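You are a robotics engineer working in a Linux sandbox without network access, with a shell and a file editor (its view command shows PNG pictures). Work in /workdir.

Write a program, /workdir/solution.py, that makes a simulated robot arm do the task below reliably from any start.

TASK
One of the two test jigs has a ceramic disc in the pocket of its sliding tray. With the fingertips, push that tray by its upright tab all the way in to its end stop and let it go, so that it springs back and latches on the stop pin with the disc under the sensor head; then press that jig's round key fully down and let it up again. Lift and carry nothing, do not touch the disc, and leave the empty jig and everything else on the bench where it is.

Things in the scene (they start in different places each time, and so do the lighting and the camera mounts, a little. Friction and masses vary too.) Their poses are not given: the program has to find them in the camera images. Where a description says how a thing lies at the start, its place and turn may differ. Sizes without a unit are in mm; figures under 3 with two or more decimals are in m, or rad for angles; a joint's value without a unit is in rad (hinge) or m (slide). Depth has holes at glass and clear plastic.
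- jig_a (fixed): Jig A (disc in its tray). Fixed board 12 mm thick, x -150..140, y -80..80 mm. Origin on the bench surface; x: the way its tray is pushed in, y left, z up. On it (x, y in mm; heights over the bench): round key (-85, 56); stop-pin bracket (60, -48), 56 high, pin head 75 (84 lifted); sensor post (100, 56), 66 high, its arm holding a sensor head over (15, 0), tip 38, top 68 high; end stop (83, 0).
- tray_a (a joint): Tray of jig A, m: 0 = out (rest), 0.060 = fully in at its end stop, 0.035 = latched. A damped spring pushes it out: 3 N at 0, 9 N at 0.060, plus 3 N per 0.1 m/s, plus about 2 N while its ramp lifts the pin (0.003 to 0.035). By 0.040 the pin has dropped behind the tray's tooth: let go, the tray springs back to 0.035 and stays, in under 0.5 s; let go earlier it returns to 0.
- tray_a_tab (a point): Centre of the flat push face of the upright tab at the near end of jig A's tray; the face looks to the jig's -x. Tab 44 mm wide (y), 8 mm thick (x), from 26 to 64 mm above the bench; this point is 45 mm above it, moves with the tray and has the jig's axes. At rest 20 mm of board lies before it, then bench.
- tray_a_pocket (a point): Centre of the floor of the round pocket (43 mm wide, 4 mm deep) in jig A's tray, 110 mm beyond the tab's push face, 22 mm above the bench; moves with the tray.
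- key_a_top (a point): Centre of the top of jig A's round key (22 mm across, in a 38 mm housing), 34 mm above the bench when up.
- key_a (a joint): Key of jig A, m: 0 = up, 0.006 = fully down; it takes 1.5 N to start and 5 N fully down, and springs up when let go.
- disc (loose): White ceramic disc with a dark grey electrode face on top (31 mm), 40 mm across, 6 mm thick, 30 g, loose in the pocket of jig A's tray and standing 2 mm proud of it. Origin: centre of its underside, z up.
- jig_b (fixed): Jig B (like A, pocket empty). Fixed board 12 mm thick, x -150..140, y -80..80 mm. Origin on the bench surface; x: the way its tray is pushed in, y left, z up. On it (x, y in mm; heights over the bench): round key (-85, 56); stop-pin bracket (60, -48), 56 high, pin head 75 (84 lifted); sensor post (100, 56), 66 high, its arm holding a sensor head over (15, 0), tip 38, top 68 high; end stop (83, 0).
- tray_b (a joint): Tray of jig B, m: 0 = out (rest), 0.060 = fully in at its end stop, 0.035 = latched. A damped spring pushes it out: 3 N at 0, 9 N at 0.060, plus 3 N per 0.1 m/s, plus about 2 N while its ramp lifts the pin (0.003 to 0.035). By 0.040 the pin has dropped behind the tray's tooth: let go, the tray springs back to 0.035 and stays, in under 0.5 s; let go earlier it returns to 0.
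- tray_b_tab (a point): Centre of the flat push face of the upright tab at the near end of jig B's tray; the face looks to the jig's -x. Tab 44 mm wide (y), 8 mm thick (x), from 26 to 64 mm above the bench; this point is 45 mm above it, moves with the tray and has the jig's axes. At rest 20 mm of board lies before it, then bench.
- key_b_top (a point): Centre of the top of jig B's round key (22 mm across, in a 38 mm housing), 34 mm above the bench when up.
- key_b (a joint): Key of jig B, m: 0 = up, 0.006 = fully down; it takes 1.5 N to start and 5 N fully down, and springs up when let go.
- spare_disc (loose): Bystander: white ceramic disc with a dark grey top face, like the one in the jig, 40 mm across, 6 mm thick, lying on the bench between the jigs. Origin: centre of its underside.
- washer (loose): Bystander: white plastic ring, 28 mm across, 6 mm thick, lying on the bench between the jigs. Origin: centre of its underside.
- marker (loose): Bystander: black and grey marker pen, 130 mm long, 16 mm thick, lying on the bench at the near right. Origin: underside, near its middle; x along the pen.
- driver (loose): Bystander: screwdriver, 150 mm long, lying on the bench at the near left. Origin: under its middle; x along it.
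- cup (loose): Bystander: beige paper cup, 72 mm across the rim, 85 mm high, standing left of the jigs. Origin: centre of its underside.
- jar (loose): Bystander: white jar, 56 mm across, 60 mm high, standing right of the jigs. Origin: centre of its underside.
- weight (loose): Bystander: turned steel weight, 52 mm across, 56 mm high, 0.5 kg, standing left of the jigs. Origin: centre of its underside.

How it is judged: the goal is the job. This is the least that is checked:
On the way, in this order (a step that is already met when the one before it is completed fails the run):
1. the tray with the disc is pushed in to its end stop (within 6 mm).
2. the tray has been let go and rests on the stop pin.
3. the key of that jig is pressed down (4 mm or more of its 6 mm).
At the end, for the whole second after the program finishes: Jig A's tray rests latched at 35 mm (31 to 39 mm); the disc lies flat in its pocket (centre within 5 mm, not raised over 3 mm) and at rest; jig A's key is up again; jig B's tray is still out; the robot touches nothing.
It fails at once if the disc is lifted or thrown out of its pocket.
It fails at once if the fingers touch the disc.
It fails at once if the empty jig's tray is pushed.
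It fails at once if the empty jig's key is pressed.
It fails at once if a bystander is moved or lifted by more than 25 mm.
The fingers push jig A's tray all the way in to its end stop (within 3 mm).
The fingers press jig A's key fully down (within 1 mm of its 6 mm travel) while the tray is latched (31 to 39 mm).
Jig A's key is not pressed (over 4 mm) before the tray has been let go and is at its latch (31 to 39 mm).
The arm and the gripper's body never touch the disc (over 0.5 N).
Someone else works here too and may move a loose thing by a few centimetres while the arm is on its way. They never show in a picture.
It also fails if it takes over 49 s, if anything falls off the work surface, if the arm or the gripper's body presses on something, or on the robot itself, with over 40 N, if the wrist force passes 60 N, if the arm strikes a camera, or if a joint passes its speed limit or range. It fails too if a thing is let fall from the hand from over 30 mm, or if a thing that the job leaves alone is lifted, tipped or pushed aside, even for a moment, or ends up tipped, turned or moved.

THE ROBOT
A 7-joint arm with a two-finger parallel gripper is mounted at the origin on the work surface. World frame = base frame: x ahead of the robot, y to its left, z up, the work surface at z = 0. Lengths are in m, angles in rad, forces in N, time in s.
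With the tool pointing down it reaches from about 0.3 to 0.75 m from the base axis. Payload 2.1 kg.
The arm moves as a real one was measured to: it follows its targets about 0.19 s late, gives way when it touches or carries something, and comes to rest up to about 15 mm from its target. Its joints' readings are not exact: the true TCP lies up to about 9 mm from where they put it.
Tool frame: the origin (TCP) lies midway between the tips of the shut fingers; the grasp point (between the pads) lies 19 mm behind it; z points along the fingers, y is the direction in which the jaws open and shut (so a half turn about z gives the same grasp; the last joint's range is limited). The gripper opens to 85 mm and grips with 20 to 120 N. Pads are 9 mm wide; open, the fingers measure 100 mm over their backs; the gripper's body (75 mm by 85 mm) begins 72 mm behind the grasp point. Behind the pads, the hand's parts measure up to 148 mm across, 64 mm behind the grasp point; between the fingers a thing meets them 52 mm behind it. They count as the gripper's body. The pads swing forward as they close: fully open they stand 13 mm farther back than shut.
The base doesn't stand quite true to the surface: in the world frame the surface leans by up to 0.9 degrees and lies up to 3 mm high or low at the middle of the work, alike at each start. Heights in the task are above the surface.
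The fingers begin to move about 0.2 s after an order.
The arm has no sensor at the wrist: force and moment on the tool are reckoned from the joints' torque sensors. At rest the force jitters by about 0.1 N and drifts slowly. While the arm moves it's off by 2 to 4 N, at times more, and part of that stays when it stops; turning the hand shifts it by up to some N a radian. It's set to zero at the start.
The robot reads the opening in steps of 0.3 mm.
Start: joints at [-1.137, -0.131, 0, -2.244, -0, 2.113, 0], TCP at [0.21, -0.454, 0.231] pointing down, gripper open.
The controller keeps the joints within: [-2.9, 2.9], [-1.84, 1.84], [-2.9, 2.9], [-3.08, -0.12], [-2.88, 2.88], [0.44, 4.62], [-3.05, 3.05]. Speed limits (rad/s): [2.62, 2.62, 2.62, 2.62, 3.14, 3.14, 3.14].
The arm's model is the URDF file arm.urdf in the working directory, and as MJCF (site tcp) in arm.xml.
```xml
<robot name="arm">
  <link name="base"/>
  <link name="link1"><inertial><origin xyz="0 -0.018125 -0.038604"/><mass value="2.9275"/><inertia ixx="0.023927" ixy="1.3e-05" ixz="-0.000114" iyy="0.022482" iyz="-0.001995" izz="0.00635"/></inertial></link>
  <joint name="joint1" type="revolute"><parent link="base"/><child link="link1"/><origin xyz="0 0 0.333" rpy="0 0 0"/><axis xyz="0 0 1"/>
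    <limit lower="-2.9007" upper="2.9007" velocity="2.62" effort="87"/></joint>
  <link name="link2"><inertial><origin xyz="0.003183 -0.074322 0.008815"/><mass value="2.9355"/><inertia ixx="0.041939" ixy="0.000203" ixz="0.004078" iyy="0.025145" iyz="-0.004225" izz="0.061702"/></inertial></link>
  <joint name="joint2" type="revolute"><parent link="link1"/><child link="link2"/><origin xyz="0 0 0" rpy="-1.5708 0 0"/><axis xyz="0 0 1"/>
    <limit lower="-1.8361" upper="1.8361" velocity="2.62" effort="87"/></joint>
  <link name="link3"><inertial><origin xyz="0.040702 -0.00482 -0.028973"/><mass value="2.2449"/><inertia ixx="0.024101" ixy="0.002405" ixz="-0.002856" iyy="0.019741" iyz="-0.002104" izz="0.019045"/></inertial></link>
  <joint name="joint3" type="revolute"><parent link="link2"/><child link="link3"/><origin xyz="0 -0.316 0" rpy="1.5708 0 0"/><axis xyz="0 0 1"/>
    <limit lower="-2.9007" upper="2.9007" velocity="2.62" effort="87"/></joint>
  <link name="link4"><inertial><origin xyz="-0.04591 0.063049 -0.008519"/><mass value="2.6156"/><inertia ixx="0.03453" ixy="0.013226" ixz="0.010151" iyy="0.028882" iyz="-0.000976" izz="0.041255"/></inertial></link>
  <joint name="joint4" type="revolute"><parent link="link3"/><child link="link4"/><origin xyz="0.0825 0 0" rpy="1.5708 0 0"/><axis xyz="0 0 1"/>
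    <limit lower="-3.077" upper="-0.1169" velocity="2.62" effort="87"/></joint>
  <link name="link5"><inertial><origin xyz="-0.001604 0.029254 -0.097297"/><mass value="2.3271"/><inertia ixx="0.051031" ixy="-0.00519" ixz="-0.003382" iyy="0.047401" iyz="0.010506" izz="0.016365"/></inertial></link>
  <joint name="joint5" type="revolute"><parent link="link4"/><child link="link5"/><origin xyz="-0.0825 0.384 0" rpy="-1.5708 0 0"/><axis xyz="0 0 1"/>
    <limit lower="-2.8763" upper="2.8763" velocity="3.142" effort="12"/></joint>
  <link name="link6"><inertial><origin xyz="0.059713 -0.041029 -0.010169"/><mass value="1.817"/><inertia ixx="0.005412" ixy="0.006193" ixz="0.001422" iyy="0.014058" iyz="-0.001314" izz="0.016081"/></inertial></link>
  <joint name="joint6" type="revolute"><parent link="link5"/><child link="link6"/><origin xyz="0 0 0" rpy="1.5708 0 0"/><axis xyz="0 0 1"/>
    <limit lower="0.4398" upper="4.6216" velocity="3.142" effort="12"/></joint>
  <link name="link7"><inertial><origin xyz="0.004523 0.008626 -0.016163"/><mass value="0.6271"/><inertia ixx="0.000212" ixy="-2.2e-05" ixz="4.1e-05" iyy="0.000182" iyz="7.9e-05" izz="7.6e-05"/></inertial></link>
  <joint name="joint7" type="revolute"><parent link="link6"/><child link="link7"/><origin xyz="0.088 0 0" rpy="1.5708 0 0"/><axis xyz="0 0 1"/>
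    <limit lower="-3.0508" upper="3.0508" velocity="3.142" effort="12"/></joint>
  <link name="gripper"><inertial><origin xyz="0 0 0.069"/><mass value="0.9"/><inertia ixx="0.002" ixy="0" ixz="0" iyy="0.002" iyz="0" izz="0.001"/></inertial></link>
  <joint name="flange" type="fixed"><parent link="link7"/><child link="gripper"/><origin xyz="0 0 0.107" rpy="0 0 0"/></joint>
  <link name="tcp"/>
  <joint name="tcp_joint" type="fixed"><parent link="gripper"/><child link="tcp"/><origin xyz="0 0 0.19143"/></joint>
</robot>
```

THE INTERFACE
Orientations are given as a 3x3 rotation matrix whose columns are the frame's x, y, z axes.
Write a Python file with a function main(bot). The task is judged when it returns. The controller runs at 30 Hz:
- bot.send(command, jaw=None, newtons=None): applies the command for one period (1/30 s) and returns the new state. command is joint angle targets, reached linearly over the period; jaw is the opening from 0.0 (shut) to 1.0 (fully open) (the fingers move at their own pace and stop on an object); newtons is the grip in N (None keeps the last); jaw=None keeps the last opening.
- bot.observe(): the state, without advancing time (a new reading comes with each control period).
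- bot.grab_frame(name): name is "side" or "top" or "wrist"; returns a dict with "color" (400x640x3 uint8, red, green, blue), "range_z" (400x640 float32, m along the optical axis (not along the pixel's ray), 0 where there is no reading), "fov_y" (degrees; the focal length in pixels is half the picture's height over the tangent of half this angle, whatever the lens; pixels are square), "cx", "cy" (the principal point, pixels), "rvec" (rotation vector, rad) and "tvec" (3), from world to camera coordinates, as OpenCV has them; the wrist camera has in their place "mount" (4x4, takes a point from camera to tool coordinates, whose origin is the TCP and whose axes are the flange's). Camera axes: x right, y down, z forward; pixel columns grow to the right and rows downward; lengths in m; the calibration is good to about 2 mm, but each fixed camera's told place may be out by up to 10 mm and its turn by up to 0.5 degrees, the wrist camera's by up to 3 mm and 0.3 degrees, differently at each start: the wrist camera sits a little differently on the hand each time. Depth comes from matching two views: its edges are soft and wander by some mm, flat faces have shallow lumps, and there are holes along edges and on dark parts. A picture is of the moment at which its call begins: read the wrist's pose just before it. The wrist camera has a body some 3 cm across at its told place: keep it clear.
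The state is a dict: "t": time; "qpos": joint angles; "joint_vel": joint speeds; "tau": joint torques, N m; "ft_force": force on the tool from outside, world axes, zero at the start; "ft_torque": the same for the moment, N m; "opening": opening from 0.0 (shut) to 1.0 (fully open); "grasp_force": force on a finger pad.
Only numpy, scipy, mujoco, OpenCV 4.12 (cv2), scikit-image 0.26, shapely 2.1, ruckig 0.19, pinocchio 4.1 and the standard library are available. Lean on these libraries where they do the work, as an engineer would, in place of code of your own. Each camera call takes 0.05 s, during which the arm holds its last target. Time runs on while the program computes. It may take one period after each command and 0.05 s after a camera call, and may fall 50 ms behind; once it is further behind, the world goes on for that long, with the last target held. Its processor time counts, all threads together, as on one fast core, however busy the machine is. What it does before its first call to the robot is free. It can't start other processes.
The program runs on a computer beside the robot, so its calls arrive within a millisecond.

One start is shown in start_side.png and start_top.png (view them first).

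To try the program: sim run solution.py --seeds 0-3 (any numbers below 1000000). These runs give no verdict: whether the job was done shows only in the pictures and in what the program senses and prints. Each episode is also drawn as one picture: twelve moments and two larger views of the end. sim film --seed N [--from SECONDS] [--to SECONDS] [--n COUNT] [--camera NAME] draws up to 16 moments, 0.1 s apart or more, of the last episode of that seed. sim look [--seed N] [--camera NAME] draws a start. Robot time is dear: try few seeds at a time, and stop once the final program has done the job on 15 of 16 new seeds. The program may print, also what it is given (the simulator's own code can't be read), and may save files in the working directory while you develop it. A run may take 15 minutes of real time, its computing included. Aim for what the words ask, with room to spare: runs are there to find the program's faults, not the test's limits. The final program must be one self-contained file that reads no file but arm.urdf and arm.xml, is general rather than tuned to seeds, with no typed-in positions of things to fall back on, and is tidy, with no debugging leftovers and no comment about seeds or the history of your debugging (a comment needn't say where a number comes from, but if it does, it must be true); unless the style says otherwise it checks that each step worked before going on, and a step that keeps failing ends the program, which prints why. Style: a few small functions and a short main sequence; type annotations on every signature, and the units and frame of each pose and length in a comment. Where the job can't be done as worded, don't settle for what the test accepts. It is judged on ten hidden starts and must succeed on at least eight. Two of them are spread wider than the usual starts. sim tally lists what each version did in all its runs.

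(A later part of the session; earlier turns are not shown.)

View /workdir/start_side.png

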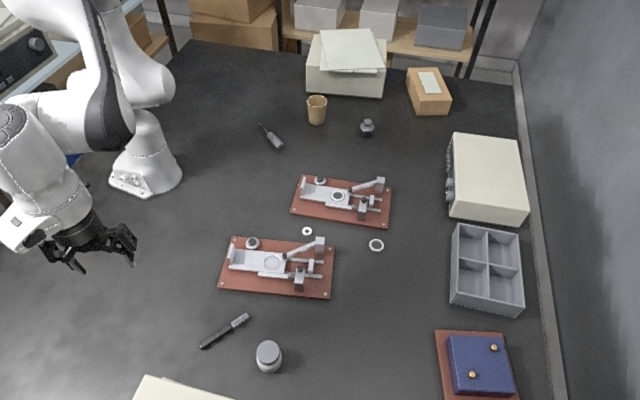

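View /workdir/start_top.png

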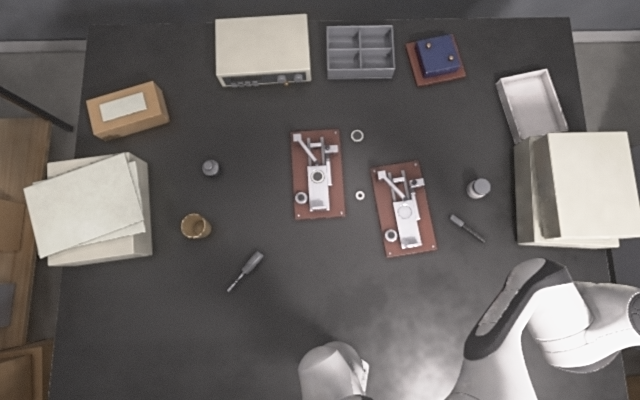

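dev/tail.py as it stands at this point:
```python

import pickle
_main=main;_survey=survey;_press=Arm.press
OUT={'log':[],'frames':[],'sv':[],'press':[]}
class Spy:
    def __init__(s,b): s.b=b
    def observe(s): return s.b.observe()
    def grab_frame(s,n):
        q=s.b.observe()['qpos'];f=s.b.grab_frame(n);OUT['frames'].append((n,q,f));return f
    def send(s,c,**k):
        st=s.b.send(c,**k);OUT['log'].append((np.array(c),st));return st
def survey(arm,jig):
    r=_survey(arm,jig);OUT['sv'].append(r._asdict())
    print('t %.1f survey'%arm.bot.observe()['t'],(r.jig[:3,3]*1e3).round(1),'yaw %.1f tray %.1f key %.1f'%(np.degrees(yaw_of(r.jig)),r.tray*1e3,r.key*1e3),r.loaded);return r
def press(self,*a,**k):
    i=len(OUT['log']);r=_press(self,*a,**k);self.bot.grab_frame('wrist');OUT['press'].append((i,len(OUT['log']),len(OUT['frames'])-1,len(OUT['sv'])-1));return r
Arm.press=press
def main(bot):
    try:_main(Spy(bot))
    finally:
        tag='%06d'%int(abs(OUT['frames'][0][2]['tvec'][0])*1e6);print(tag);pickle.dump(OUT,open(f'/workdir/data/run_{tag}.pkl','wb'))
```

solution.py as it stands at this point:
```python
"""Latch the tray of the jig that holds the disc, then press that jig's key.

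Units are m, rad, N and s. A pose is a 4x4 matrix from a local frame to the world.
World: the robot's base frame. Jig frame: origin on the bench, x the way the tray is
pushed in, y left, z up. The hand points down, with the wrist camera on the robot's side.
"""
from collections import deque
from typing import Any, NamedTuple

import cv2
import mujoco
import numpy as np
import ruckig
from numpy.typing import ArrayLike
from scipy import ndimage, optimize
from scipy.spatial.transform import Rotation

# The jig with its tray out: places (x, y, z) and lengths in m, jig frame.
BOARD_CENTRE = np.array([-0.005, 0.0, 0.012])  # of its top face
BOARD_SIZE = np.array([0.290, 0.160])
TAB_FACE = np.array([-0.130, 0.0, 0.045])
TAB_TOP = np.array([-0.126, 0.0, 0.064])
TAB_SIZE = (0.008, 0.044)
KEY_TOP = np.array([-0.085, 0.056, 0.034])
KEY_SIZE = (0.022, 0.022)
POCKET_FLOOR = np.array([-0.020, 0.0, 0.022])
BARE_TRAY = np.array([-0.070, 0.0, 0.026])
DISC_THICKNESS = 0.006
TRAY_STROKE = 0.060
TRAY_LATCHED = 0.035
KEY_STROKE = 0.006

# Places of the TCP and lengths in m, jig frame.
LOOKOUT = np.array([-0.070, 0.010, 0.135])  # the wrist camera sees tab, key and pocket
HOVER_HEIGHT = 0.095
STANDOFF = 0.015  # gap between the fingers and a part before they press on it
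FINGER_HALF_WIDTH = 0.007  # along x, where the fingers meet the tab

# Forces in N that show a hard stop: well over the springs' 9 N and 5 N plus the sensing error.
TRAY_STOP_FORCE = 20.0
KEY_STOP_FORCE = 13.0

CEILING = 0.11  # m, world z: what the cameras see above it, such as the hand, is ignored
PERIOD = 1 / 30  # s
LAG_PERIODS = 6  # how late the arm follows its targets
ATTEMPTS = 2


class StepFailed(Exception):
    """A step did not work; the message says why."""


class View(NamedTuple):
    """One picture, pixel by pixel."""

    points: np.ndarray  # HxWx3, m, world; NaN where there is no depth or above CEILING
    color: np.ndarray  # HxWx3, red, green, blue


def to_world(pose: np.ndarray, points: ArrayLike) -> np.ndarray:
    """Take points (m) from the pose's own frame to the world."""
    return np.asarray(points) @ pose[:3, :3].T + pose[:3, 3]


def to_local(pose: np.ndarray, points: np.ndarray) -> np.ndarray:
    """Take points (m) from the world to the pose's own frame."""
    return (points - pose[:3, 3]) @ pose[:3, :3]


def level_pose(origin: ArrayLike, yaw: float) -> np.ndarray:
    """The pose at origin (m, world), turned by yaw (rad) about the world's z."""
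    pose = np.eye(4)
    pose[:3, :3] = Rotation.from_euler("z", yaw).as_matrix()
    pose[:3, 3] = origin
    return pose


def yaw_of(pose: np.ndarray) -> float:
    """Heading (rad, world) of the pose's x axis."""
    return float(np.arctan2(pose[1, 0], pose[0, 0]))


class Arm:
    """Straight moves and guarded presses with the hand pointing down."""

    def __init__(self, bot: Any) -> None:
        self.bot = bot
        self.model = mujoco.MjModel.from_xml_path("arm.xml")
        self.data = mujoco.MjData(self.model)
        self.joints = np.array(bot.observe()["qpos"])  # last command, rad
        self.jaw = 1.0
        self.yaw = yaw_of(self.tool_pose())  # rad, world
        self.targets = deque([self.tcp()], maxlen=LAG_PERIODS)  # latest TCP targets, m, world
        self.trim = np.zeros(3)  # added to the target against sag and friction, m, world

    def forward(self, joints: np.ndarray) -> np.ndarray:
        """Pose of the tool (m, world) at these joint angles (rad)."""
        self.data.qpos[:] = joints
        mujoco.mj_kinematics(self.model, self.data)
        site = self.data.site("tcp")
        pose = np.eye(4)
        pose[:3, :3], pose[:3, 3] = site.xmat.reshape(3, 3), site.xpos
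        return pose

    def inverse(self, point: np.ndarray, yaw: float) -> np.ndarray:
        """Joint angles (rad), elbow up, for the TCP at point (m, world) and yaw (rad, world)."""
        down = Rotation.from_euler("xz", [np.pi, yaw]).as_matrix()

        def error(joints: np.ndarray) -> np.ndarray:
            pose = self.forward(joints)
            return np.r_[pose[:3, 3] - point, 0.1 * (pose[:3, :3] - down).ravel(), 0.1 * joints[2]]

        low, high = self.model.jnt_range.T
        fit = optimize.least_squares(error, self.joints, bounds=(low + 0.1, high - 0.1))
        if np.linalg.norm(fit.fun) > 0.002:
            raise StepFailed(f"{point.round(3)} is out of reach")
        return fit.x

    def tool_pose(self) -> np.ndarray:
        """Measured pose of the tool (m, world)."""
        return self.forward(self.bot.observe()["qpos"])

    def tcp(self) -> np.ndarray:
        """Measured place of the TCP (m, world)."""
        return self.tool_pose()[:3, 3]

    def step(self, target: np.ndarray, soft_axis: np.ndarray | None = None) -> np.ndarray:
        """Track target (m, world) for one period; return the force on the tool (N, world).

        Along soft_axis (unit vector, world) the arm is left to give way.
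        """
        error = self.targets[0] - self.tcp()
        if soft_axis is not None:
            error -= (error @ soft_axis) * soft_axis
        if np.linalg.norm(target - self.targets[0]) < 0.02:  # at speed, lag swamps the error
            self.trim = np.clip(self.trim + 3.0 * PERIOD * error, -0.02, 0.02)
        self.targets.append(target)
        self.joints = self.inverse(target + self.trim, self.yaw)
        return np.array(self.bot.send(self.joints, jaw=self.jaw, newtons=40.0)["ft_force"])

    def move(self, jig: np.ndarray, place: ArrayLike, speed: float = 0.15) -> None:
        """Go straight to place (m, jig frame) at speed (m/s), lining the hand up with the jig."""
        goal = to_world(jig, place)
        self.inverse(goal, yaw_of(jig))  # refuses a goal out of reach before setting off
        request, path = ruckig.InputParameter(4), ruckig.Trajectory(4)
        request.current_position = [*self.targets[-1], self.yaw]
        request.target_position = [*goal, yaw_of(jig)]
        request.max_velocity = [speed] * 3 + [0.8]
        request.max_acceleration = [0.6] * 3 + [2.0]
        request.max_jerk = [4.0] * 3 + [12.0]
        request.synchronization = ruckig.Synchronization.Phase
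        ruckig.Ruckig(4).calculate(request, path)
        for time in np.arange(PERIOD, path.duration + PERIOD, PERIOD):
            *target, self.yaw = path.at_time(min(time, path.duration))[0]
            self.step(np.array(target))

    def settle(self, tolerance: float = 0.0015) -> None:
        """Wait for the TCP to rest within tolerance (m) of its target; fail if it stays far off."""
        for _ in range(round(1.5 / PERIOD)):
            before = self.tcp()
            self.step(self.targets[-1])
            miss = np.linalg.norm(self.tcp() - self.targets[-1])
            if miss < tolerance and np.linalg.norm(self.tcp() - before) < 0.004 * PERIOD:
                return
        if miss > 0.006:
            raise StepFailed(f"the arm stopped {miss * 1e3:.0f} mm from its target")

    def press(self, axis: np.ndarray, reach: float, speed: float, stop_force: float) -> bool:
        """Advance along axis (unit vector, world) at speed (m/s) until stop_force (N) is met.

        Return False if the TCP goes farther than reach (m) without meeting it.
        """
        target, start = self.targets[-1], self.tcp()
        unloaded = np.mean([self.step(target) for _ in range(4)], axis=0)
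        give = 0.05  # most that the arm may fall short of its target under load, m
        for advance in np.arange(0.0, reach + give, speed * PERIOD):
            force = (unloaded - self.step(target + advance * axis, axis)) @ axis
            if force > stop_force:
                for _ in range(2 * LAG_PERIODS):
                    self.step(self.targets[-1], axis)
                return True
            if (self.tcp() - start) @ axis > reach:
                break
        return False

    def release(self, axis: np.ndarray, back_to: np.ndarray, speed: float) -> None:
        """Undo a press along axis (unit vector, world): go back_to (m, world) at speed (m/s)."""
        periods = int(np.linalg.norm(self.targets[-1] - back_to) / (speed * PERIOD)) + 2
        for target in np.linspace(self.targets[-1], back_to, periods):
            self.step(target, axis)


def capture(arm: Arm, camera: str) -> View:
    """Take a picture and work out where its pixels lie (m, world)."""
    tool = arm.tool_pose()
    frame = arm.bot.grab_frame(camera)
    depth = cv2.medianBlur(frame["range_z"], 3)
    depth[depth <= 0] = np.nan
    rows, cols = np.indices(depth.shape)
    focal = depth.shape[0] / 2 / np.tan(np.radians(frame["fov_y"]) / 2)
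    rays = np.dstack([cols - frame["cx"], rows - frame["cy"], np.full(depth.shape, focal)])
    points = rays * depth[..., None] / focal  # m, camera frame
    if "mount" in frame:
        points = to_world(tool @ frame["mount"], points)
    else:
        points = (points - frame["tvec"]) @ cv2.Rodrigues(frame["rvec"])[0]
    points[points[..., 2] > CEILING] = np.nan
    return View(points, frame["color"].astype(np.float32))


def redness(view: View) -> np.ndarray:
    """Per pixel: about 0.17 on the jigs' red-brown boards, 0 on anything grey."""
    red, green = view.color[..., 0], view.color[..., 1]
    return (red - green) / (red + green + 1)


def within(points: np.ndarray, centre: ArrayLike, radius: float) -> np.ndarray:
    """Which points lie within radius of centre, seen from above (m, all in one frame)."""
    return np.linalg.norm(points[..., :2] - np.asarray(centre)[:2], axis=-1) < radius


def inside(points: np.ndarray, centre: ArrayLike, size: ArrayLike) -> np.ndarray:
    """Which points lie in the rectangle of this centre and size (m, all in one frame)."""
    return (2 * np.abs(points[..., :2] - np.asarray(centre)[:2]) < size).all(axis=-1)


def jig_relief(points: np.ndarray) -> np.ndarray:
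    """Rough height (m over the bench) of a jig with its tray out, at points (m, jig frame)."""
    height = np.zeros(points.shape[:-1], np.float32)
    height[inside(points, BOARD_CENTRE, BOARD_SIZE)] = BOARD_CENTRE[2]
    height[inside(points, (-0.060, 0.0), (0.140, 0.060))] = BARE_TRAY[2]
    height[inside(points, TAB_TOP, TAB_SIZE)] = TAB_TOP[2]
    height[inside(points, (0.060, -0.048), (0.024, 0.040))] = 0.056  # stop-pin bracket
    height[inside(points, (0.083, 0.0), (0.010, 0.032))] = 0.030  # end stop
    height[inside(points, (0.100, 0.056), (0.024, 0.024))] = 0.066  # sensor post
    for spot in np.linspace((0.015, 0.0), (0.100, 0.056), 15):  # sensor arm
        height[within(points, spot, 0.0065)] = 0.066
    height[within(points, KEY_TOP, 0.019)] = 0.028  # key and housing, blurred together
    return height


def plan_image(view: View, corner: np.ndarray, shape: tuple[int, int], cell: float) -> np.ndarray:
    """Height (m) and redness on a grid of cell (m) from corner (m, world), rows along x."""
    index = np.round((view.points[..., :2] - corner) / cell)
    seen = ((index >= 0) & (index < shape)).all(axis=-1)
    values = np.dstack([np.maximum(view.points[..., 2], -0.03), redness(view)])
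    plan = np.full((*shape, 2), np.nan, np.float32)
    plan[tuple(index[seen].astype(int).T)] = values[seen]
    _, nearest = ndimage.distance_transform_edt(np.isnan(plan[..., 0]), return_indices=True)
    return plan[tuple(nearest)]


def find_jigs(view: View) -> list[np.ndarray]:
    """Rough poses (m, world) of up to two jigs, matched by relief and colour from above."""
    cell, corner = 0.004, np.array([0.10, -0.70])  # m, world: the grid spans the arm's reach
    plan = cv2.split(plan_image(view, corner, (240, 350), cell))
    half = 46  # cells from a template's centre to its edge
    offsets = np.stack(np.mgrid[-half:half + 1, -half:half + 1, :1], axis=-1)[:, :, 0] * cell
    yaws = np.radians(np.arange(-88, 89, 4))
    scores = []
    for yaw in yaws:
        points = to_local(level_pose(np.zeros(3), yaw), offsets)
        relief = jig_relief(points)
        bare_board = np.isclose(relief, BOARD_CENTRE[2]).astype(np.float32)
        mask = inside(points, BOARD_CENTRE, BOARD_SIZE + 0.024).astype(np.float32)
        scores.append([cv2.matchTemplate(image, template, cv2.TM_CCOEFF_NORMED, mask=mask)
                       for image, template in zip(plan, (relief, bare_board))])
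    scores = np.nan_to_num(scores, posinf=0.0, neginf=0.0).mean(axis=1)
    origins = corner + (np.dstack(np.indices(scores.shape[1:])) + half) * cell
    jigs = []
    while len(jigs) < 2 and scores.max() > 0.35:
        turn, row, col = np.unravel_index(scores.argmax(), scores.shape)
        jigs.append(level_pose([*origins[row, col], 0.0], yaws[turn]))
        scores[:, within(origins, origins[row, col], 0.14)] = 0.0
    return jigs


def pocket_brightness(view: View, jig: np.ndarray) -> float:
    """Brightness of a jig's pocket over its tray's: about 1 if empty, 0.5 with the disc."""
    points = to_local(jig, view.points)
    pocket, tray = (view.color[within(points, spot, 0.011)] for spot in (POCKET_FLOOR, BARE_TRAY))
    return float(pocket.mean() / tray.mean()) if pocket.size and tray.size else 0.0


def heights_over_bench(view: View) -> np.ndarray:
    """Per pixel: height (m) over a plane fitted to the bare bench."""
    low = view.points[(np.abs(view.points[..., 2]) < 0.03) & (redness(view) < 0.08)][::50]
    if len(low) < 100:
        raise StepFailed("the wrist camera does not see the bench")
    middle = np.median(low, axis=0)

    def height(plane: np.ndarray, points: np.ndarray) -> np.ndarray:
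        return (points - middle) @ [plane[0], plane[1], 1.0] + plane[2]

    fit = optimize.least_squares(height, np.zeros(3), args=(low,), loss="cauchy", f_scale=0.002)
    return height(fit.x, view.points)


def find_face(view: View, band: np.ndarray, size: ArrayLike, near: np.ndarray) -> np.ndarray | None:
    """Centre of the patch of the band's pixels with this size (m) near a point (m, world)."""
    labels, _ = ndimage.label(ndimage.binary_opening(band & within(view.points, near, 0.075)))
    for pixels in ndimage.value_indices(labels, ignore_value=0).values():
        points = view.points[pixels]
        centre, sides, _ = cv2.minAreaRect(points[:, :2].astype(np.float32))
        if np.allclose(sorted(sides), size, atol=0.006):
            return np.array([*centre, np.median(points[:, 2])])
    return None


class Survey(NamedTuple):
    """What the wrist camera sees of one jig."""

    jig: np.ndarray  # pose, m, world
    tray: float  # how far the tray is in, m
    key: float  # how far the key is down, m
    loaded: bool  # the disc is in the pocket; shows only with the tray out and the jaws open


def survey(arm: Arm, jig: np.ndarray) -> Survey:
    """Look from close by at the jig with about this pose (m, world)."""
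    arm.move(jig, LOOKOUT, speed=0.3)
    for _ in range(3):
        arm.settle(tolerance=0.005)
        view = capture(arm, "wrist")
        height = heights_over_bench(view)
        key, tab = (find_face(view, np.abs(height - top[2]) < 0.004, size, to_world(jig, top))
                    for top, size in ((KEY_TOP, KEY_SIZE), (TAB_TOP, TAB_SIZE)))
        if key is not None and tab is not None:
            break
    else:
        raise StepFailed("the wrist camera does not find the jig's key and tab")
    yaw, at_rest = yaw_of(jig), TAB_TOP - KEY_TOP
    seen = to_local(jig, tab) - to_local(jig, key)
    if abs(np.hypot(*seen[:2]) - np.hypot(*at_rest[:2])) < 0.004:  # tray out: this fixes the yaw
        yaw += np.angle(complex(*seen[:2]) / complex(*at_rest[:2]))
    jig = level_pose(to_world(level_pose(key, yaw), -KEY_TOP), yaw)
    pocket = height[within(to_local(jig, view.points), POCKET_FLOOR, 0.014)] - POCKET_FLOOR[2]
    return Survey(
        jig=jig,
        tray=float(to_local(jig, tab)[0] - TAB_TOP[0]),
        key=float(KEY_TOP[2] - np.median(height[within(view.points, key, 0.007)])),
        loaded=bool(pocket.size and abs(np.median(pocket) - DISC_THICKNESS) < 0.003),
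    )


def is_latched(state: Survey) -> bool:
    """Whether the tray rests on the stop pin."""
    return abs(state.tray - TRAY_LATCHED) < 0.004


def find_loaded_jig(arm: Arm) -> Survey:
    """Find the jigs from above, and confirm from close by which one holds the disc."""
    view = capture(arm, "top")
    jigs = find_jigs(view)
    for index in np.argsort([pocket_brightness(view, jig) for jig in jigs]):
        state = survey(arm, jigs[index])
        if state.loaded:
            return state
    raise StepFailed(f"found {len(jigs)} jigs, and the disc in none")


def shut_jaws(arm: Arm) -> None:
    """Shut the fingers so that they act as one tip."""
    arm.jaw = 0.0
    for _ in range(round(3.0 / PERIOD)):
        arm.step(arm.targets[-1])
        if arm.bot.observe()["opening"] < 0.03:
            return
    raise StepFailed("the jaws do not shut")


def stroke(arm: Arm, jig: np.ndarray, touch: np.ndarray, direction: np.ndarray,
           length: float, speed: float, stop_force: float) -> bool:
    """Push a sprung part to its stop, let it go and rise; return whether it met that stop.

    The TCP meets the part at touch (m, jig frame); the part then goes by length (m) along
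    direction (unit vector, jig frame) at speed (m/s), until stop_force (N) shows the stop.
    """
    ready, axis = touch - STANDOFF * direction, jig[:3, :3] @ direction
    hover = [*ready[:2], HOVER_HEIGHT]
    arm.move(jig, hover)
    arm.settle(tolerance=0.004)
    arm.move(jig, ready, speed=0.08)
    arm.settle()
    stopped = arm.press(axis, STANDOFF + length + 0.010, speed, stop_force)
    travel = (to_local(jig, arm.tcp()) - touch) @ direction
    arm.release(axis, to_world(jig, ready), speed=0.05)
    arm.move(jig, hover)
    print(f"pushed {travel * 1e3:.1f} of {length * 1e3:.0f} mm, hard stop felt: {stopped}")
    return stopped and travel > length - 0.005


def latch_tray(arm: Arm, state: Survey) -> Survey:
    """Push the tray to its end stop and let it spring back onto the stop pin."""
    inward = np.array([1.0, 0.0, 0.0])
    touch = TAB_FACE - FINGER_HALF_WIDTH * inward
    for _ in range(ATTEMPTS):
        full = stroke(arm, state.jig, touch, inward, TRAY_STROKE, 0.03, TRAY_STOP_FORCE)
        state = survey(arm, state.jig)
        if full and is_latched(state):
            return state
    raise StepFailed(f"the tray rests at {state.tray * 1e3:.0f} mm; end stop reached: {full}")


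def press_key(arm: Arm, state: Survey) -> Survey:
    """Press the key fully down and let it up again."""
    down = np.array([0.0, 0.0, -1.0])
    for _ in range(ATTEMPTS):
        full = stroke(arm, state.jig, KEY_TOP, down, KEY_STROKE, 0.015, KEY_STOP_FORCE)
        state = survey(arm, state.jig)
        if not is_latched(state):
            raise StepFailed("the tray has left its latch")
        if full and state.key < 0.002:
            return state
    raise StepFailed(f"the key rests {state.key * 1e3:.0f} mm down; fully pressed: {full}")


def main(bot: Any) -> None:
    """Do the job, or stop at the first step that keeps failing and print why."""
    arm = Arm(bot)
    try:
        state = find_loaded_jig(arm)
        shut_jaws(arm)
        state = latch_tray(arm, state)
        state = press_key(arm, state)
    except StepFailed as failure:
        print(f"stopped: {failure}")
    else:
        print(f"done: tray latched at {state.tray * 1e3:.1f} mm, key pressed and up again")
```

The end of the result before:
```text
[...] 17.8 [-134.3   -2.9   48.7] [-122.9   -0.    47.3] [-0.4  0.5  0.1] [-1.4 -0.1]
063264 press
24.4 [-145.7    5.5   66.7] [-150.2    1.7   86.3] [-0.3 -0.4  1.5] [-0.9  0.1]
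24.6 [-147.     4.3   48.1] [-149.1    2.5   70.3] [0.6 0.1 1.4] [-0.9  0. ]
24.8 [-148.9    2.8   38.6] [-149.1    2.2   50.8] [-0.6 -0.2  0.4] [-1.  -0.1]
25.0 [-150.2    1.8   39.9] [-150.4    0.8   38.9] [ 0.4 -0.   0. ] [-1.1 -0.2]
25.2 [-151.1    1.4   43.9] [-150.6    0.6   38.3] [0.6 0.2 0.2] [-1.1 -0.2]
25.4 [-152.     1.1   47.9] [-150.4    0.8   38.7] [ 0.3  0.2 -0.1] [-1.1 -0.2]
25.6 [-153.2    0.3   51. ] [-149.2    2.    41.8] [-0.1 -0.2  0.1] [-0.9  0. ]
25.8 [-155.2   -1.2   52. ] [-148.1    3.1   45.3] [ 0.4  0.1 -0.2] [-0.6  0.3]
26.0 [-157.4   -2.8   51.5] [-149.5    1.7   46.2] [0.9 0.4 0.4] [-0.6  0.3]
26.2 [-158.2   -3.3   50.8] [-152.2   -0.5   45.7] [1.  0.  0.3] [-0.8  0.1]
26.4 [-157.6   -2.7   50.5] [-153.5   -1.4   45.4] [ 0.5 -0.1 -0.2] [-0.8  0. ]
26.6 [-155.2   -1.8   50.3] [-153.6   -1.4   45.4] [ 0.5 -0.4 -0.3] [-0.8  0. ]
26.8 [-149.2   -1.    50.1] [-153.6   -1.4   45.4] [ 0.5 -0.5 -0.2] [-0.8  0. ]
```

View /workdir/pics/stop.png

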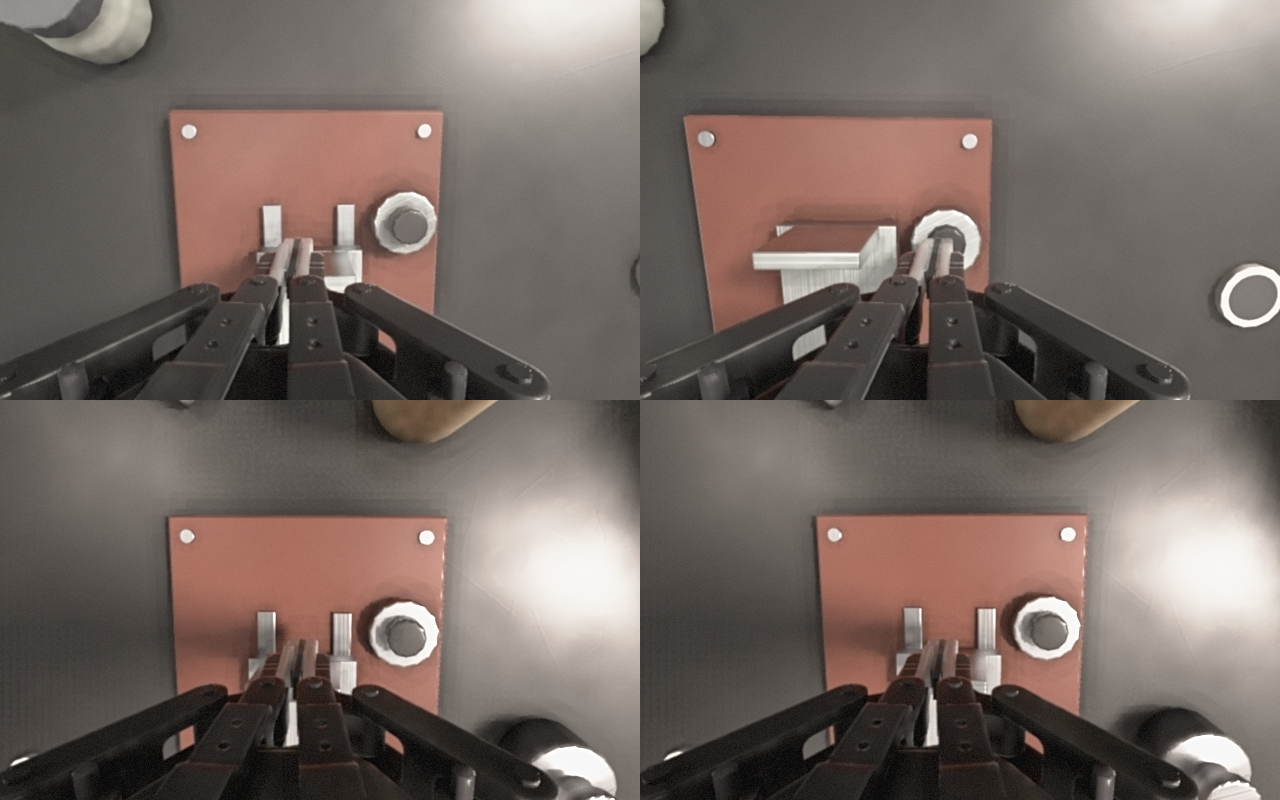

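```bash
cd /workdir; python3 - <<'E'
s=open('solution.py').read()
def cut(a,b,new):
    global s
    i=s.index(a);j=s.index(b,i);s=s[:i]+new+s[j:]
def rep(a,b):
    global s
    assert s.count(a)==1,a;s=s.replace(a,b)
rep("STANDOFF = 0.015","STANDOFF = 0.013")
rep("FINGER_HALF_WIDTH = 0.007  # along x, where the fingers meet the tab",
"FINGER_HALF_WIDTH = 0.0095  # along x, where the fingers meet the tab\nSIGHT_ERROR = 0.007  # most that a part may lie from where the wrist camera puts it")
rep("TRAY_STOP_FORCE = 20.0","TRAY_STOP_FORCE = 16.0")
rep("KEY_STOP_FORCE = 13.0","KEY_STOP_FORCE = 12.0\nFORCE_LIMIT = 30.0  # a press is given up here")
rep("well over the springs'","over the springs'")
rep("LAG_PERIODS = 6  # how late the arm follows its targets","LAG_PERIODS = 9  # by then the arm has all but caught up with its target")
rep("        self.targets = deque([self.tcp()], maxlen=LAG_PERIODS)  # latest TCP targets, m, world\n","        self.target = self.tcp()  # m, world\n")
cut("    def step(","    def move(",'''    def step(self, target: np.ndarray) -> np.ndarray:
        """Send the TCP to target (m, world) for one period; return the force on it (N, world)."""
        self.target = target
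        self.joints = self.inverse(target + self.trim, self.yaw)
        return np.array(self.bot.send(self.joints, jaw=self.jaw, newtons=40.0)["ft_force"])

    def hold(self, periods: int) -> np.ndarray:
        """Keep the target for some periods; return the mean force on the tool (N, world)."""
        return np.mean([self.step(self.target) for _ in range(periods)], axis=0)

''')
cut("    def settle(","def capture(",'''    def settle(self, tolerance: float) -> None:
        """In free air, trim the command until the TCP is within tolerance (m) of its target."""
        self.hold(LAG_PERIODS)
        for _ in range(round(1.5 / PERIOD)):
            miss = self.target - self.tcp()
            if np.linalg.norm(miss) < tolerance:
                return
            self.trim = np.clip(self.trim + 2.0 * PERIOD * miss, -0.02, 0.02)
            self.step(self.target)
        if np.linalg.norm(miss) > 0.007:
            raise StepFailed(f"the arm stays {(miss * 1e3).round()} mm from its target")

    def press(self, axis: np.ndarray, reach: float, speed: float, stop_force: float) -> bool:
        """Advance along axis (unit vector, world) at speed (m/s), by reach (m) at most.

        Return whether the TCP met a hard stop: it stood still under over stop_force (N).
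        """
        unloaded = self.hold(4)
        target, start = self.target, self.tcp()
        gone = deque([0.0], maxlen=LAG_PERIODS)  # the TCP's latest distances from the start, m
        give = 0.07  # most that the arm may fall short of its target under load, m
        for advance in np.arange(0.0, reach + give, speed * PERIOD):
            force = unloaded - self.step(target + advance * axis)
            gone.append((self.tcp() - start) @ axis)
            if gone[-1] > reach or np.linalg.norm(force) > FORCE_LIMIT:
                break
            if force @ axis > stop_force and gone[-1] - gone[0] < 0.0007:
                self.hold(LAG_PERIODS)
                return True
        return False


''')
s=s.replace("self.targets[-1]","self.target").replace("arm.step(arm.targets[-1])","arm.hold(1)")
rep("        arm.settle(tolerance=0.005)\n","        arm.hold(2 * LAG_PERIODS)\n")
cut("    arm.settle(tolerance=0.004)","def latch_tray",'''    arm.settle(tolerance=0.004)
    arm.move(jig, ready, speed=0.08)
    arm.settle(tolerance=0.002)
    stopped = arm.press(axis, STANDOFF + length + 2 * SIGHT_ERROR, speed, stop_force)
    travel = (to_local(jig, arm.tcp()) - touch) @ direction
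    arm.move(jig, ready, speed=0.06)
    arm.move(jig, hover)
    print(f"pushed about {travel * 1e3:.0f} of {length * 1e3:.0f} mm, hard stop felt: {stopped}")
    return stopped and abs(travel - length) < SIGHT_ERROR


''')
rep('''    loaded: bool  # the disc is in the pocket; shows only with the tray out and the jaws open
''','''    loaded: bool  # the disc is in the pocket; shows only with the tray out and the jaws open
    blocked: bool  # something stands where the fingers come down before the tab
''')
rep('''    pocket = height[within(to_local(jig, view.points), POCKET_FLOOR, 0.014)] - POCKET_FLOOR[2]
''','''    points = to_local(jig, view.points)
    pocket = height[within(points, POCKET_FLOOR, 0.014)] - POCKET_FLOOR[2]
    before_tab = height[inside(points, (-0.155, 0.0), (0.020, 0.040))]
''')
rep('''DISC_THICKNESS) < 0.003),
''','''DISC_THICKNESS) < 0.003),
        blocked=np.count_nonzero(before_tab > 0.035) > 20,
''')
rep('''        full = stroke(arm, state.jig, touch,''','''        if state.blocked:
            raise StepFailed("something stands in the fingers' way before the tab")
        full = stroke(arm, state.jig, touch,''')
open('solution.py','w').write(s)
E
cat > dev/check.py <<'E'
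"""Independent check from saved frames: tray travel and key depth at the stops, tip wander, forces."""
import sys;sys.path.insert(0,'.')
import pickle,glob,os
import solution
from solution import *
np.set_printoptions(precision=1,suppress=True,linewidth=220)
class B:
    q=np.array([-1.137,-0.131,0,-2.244,0,2.113,0])
    def observe(s):return dict(qpos=s.q)
    def grab_frame(s,n):return s.f
b=B();a=Arm(b);ims=[]
for f in sorted(glob.glob('data/run_*'),key=os.path.getmtime):
    d=pickle.load(open(f,'rb'));row=[];print(f)
    for n,(i0,i1,fi,si) in enumerate(d['press']):
        jig=d['sv'][si]['jig'];_,b.q,b.f=d['frames'][fi];v=capture(a,'wrist');h=heights_over_bench(v);p=to_local(jig,v.points)
        L=d['log'][i0:i1+90];P=np.array([to_local(jig,a.forward(s['qpos'])[:3,3]) for c,s in L])*1e3;F=np.array([s['ft_force'] for c,s in L])@jig[:3,:3];F-=F[:4].mean(0)
        tray=P[0,1]<25;c=(-F[:,0] if tray else F[:,2])>2
        if tray:
            k=find_face(v,abs(h-.034)<.004,KEY_SIZE,to_world(jig,KEY_TOP));m=(p[...,1]>.022)&(p[...,1]<.028)&(h>.0235)&(h<.028)
            r='tray edge travel %.1f'%((np.sort(p[m][:,0])[3]-to_local(jig,k)[0]+.045)*1e3) if m.sum()>4 else 'tray ?'
        else:
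            m=within(p,KEY_TOP,.009)&(h<.04)&(p[...,0]<P[i1-i0-1,0]/1e3-.006);r='key depth %.1f (n=%d)'%(34-np.median(h[m])*1e3,m.sum())
        print('  ',r,'start',P[0],'contact min',P[c].min(0),'max',P[c].max(0),'F',abs(F).max(0))
        row.append(b.f['color'][140:340,200:440,::-1])
    t=[fr['color'][...,::-1] for n,_,fr in d['frames'] if n=='top']
    row=row[:2]+[d['frames'][-1][2]['color'][140:340,200:440,::-1],cv2.addWeighted(t[0],.5,t[-1],.5,0)[90:290,160:520]]
    ims.append(np.hstack(row))
for i in range(0,len(ims),8):cv2.imwrite(f'pics/check{i//8}.png',np.vstack(ims[i:i+8]))
E
python3 - <<'E'
s=open('/workdir/dev/tail.py').read()
s=s.replace("    try:_main(Spy(bot))\n","""    try:
        sp=Spy(bot);_main(sp);print('end t %.1f'%bot.observe()['t']);q=OUT['log'][-1][0]
        for _ in range(30):bot.send(q,jaw=1.0)
        sp.grab_frame('top');sp.grab_frame('wrist')
""")
open('/workdir/dev/tail.py','w').write(s)
E
rm data/run_*; cat solution.py dev/tail.py > dev/spy.py; sim run dev/spy.py --seeds 1-4; python3 dev/check.py
```

```text
seed 1: ran (29.67 s, 1.03 s of it while the program computed)
  peaks (forces smoothed over 0.04 s; joint_speed as a share of its limit): {'wrist_N': 19.54, 'joint_speed': 0.2}
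  printed:
    t 4.0 survey [ 673.9 -276.2   -2.3] yaw 13.1 tray 0.5 key 0.1 True
    pushed about 59 of 60 mm, hard stop felt: True
    t 17.3 survey [ 673.7 -276.2   -3. ] yaw 13.1 tray 34.6 key 0.1 True
    pushed about 6 of 6 mm, hard stop felt: True
    t 27.3 survey [ 674.  -276.5   -2.9] yaw 13.1 tray 34.6 key -0.0 True
    done: tray latched at 34.6 mm, key pressed and up again
    end t 27.3
    042510
seed 2: ran (30.87 s, 1.04 s of it while the program computed)
  peaks (forces smoothed over 0.04 s; joint_speed as a share of its limit): {'wrist_N': 18.25, 'joint_speed': 0.33}
  printed:
    t 4.9 survey [595.3 264.2   1.9] yaw -11.8 tray -0.1 key 0.0 True
    pushed about 56 of 60 mm, hard stop felt: True
    t 18.2 survey [595.4 264.1   1.8] yaw -11.8 tray 34.6 key 0.0 True
    pushed about 5 of 6 mm, hard stop felt: True
    t 28.5 survey [595.6 264.3   1.8] yaw -11.8 tray 34.8 key -0.1 True
    done: tray latched at 34.8 mm, key pressed and up again
    end t 28.5
    063264
seed 3: ran (30.09 s, 1.06 s of it while the program computed)
  peaks (forces smoothed over 0.04 s; joint_speed as a share of its limit): {'wrist_N': 19.32, 'joint_speed': 0.2}
  printed:
    t 3.9 survey [ 559.  -204.4   -2.3] yaw 2.0 tray -0.1 key -0.2 True
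    pushed about 59 of 60 mm, hard stop felt: True
    t 17.5 survey [ 558.3 -204.3   -2.4] yaw 2.0 tray 35.0 key -0.3 True
    pushed about 6 of 6 mm, hard stop felt: True
    t 27.7 survey [ 558.5 -204.3   -2.3] yaw 2.0 tray 35.4 key -0.2 True
    done: tray latched at 35.4 mm, key pressed and up again
    end t 27.7
    014907
seed 4: ran (30.49 s, 1.06 s of it while the program computed)
  peaks (forces smoothed over 0.04 s; joint_speed as a share of its limit): {'wrist_N': 19.41, 'joint_speed': 0.33}
  printed:
    t 4.3 survey [ 7.215e+02  7.050e+01 -6.000e-01] yaw -11.7 tray -0.5 key -0.0 True
    pushed about 58 of 60 mm, hard stop felt: True
    t 17.6 survey [721.7  70.   -0.8] yaw -11.7 tray 33.4 key -0.1 False
    pushed about 4 of 6 mm, hard stop felt: True
    t 28.1 survey [721.5  69.8  -1. ] yaw -11.7 tray 33.7 key -0.0 True
    done: tray latched at 33.7 mm, key pressed and up again
    end t 28.1
    020099
seed 1 drawn, picture: /workdir/pics/film_16_1.png
seed 2 drawn, picture: /workdir/pics/film_16_2.png
seed 3 drawn, picture: /workdir/pics/film_16_3.png
seed 4 drawn, picture: /workdir/pics/film_16_4.png
4 run
data/run_014907.pkl
   tray edge travel 61.1 start [-153.8    0.8   45.1] contact min [-139.9   -5.6   44.9] max [-79.9  -5.3  45.7] F [18.   1.7  9.2]
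   key depth 6.3 (n=101) start [-86.6  56.5  47.1] contact min [-85.4  56.1  27.9] max [-84.9  56.2  33.5] F [ 4.5  2.3 13.1]
data/run_042510.pkl
   tray edge travel 59.8 start [-153.6    1.2   45.1] contact min [-141.1   -1.9   44.9] max [-80.8  -1.3  45.9] F [17.9  4.1  7.8]
   key depth 6.8 (n=87) start [-86.4  56.6  47.1] contact min [-85.7  54.5  28.5] max [-83.4  56.1  34.8] F [ 3.5  4.6 12.9]
data/run_063264.pkl
   tray edge travel 60.5 start [-153.3   -1.3   45.1] contact min [-144.3    1.3   42.6] max [-83.2   3.1  45.5] F [17.4  3.3  7.6]
   key depth 6.2 (n=65) start [-82.9  58.2  46.1] contact min [-86.   16.9  28.9] max [-59.1  56.4 135.8] F [ 3.6  2.7 13.1]
data/run_020099.pkl
   tray edge travel 60.7 start [-153.9   -0.8   45.2] contact min [-141.3    0.7   44.5] max [-81.4   2.5  45.8] F [18.5  1.5 10.1]
   key depth 5.9 (n=22) start [-81.9  57.4  46.2] contact min [-87.1  55.1  30.2] max [-85.3  55.9  36.1] F [ 3.8  2.1 13. ]
```

View /workdir/pics/check0.png

View /workdir/pics/film_16_4.png

```bash
cd /workdir; cat > dev/t3.py <<'E'
import sys;sys.path.insert(0,'.')
from solution import *
class B:
    def __init__(s):s.q=np.array([-1.137,-0.131,0,-2.244,0,2.113,0]);s.v=0
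    def observe(s):return dict(qpos=s.q,ft_force=np.zeros(3),opening=0)
    def send(s,q,**k):s.v=max(s.v,abs(q-s.q).max()*30);s.q=q;return s.observe()
for o,y in [((.42,0),0),((.45,.4),.7),((.45,.4),-.7),((.45,-.4),.7),((.78,0),.6),((.76,.33),.4),((.76,-.33),-.4),((.82,0),0),((.8,.35),.4)]:
    b=B();a=Arm(b);j=level_pose([*o,0],y)
    try:
        a.move(j,LOOKOUT,.3)
        for p in([-.152,0,.095],[-.152,0,.045]):a.move(j,p)
        a.move(j,[-.035,0,.045],.03);r='ok'
    except StepFailed as e:r=e
    print(o,y,r,round(b.v,2),b.q.round(2))
E
python3 dev/t3.py
```

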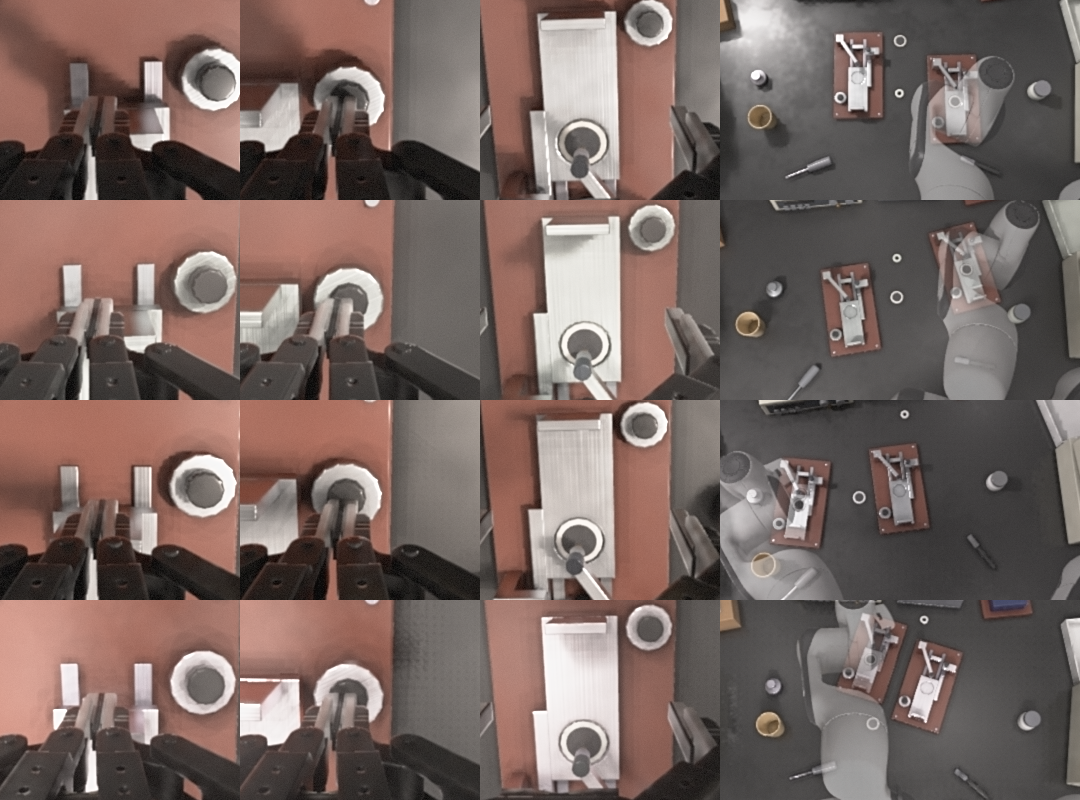

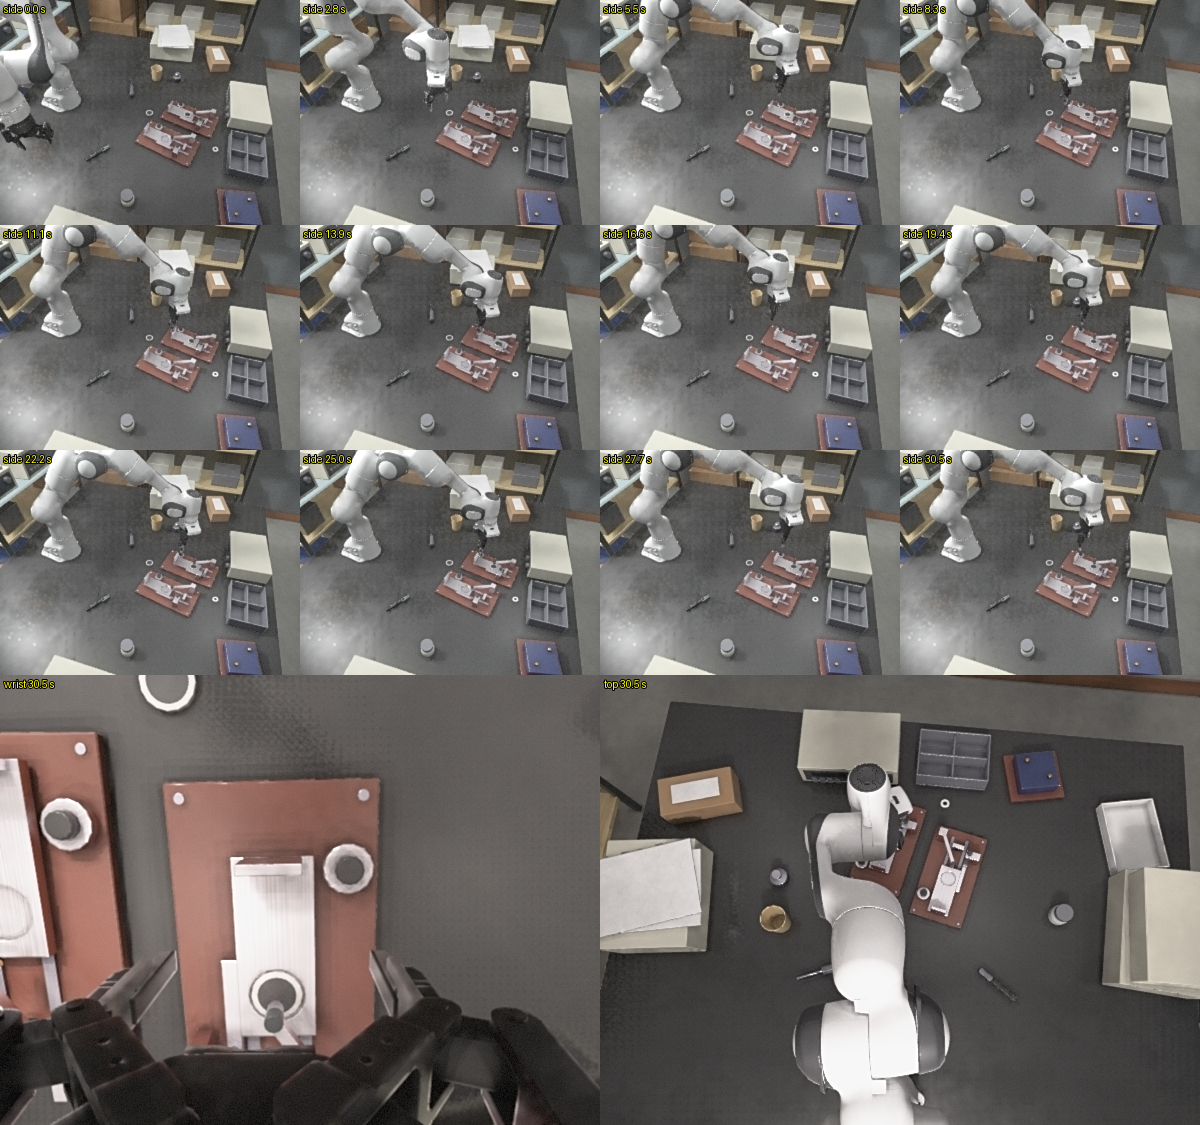

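```text
(0.42, 0) 0 [0.268 0.    0.095] is out of reach 0.94 [ 0.03 -0.45  0.   -2.83 -0.    2.38  0.03]
(0.45, 0.4) 0.7 ok 1.01 [ 0.73  0.34 -0.   -2.16 -0.    2.5   0.03]
(0.45, 0.4) -0.7 ok 1.02 [ 0.78  0.42 -0.   -2.04 -0.    2.46  1.48]
(0.45, -0.4) 0.7 ok 0.69 [-0.78  0.42  0.   -2.04 -0.    2.46 -1.48]
(0.78, 0) 0.6 ok 0.94 [-0.03  0.86  0.   -1.26 -0.    2.13 -0.63]
(0.76, 0.33) 0.4 ok 1.36 [ 0.41  1.09  0.   -0.86 -0.    1.95  0.01]
(0.76, -0.33) -0.4 ok 1.12 [-0.41  1.09  0.   -0.86 -0.    1.95 -0.01]
(0.82, 0) 0 ok 1.29 [ 0.    1.03  0.   -0.97 -0.    1.99 -0.  ]
(0.8, 0.35) 0.4 [0.768 0.336 0.045] is out of reach 3.82 [ 0.42  0.75  0.   -1.46 -0.    2.21  0.02]
```

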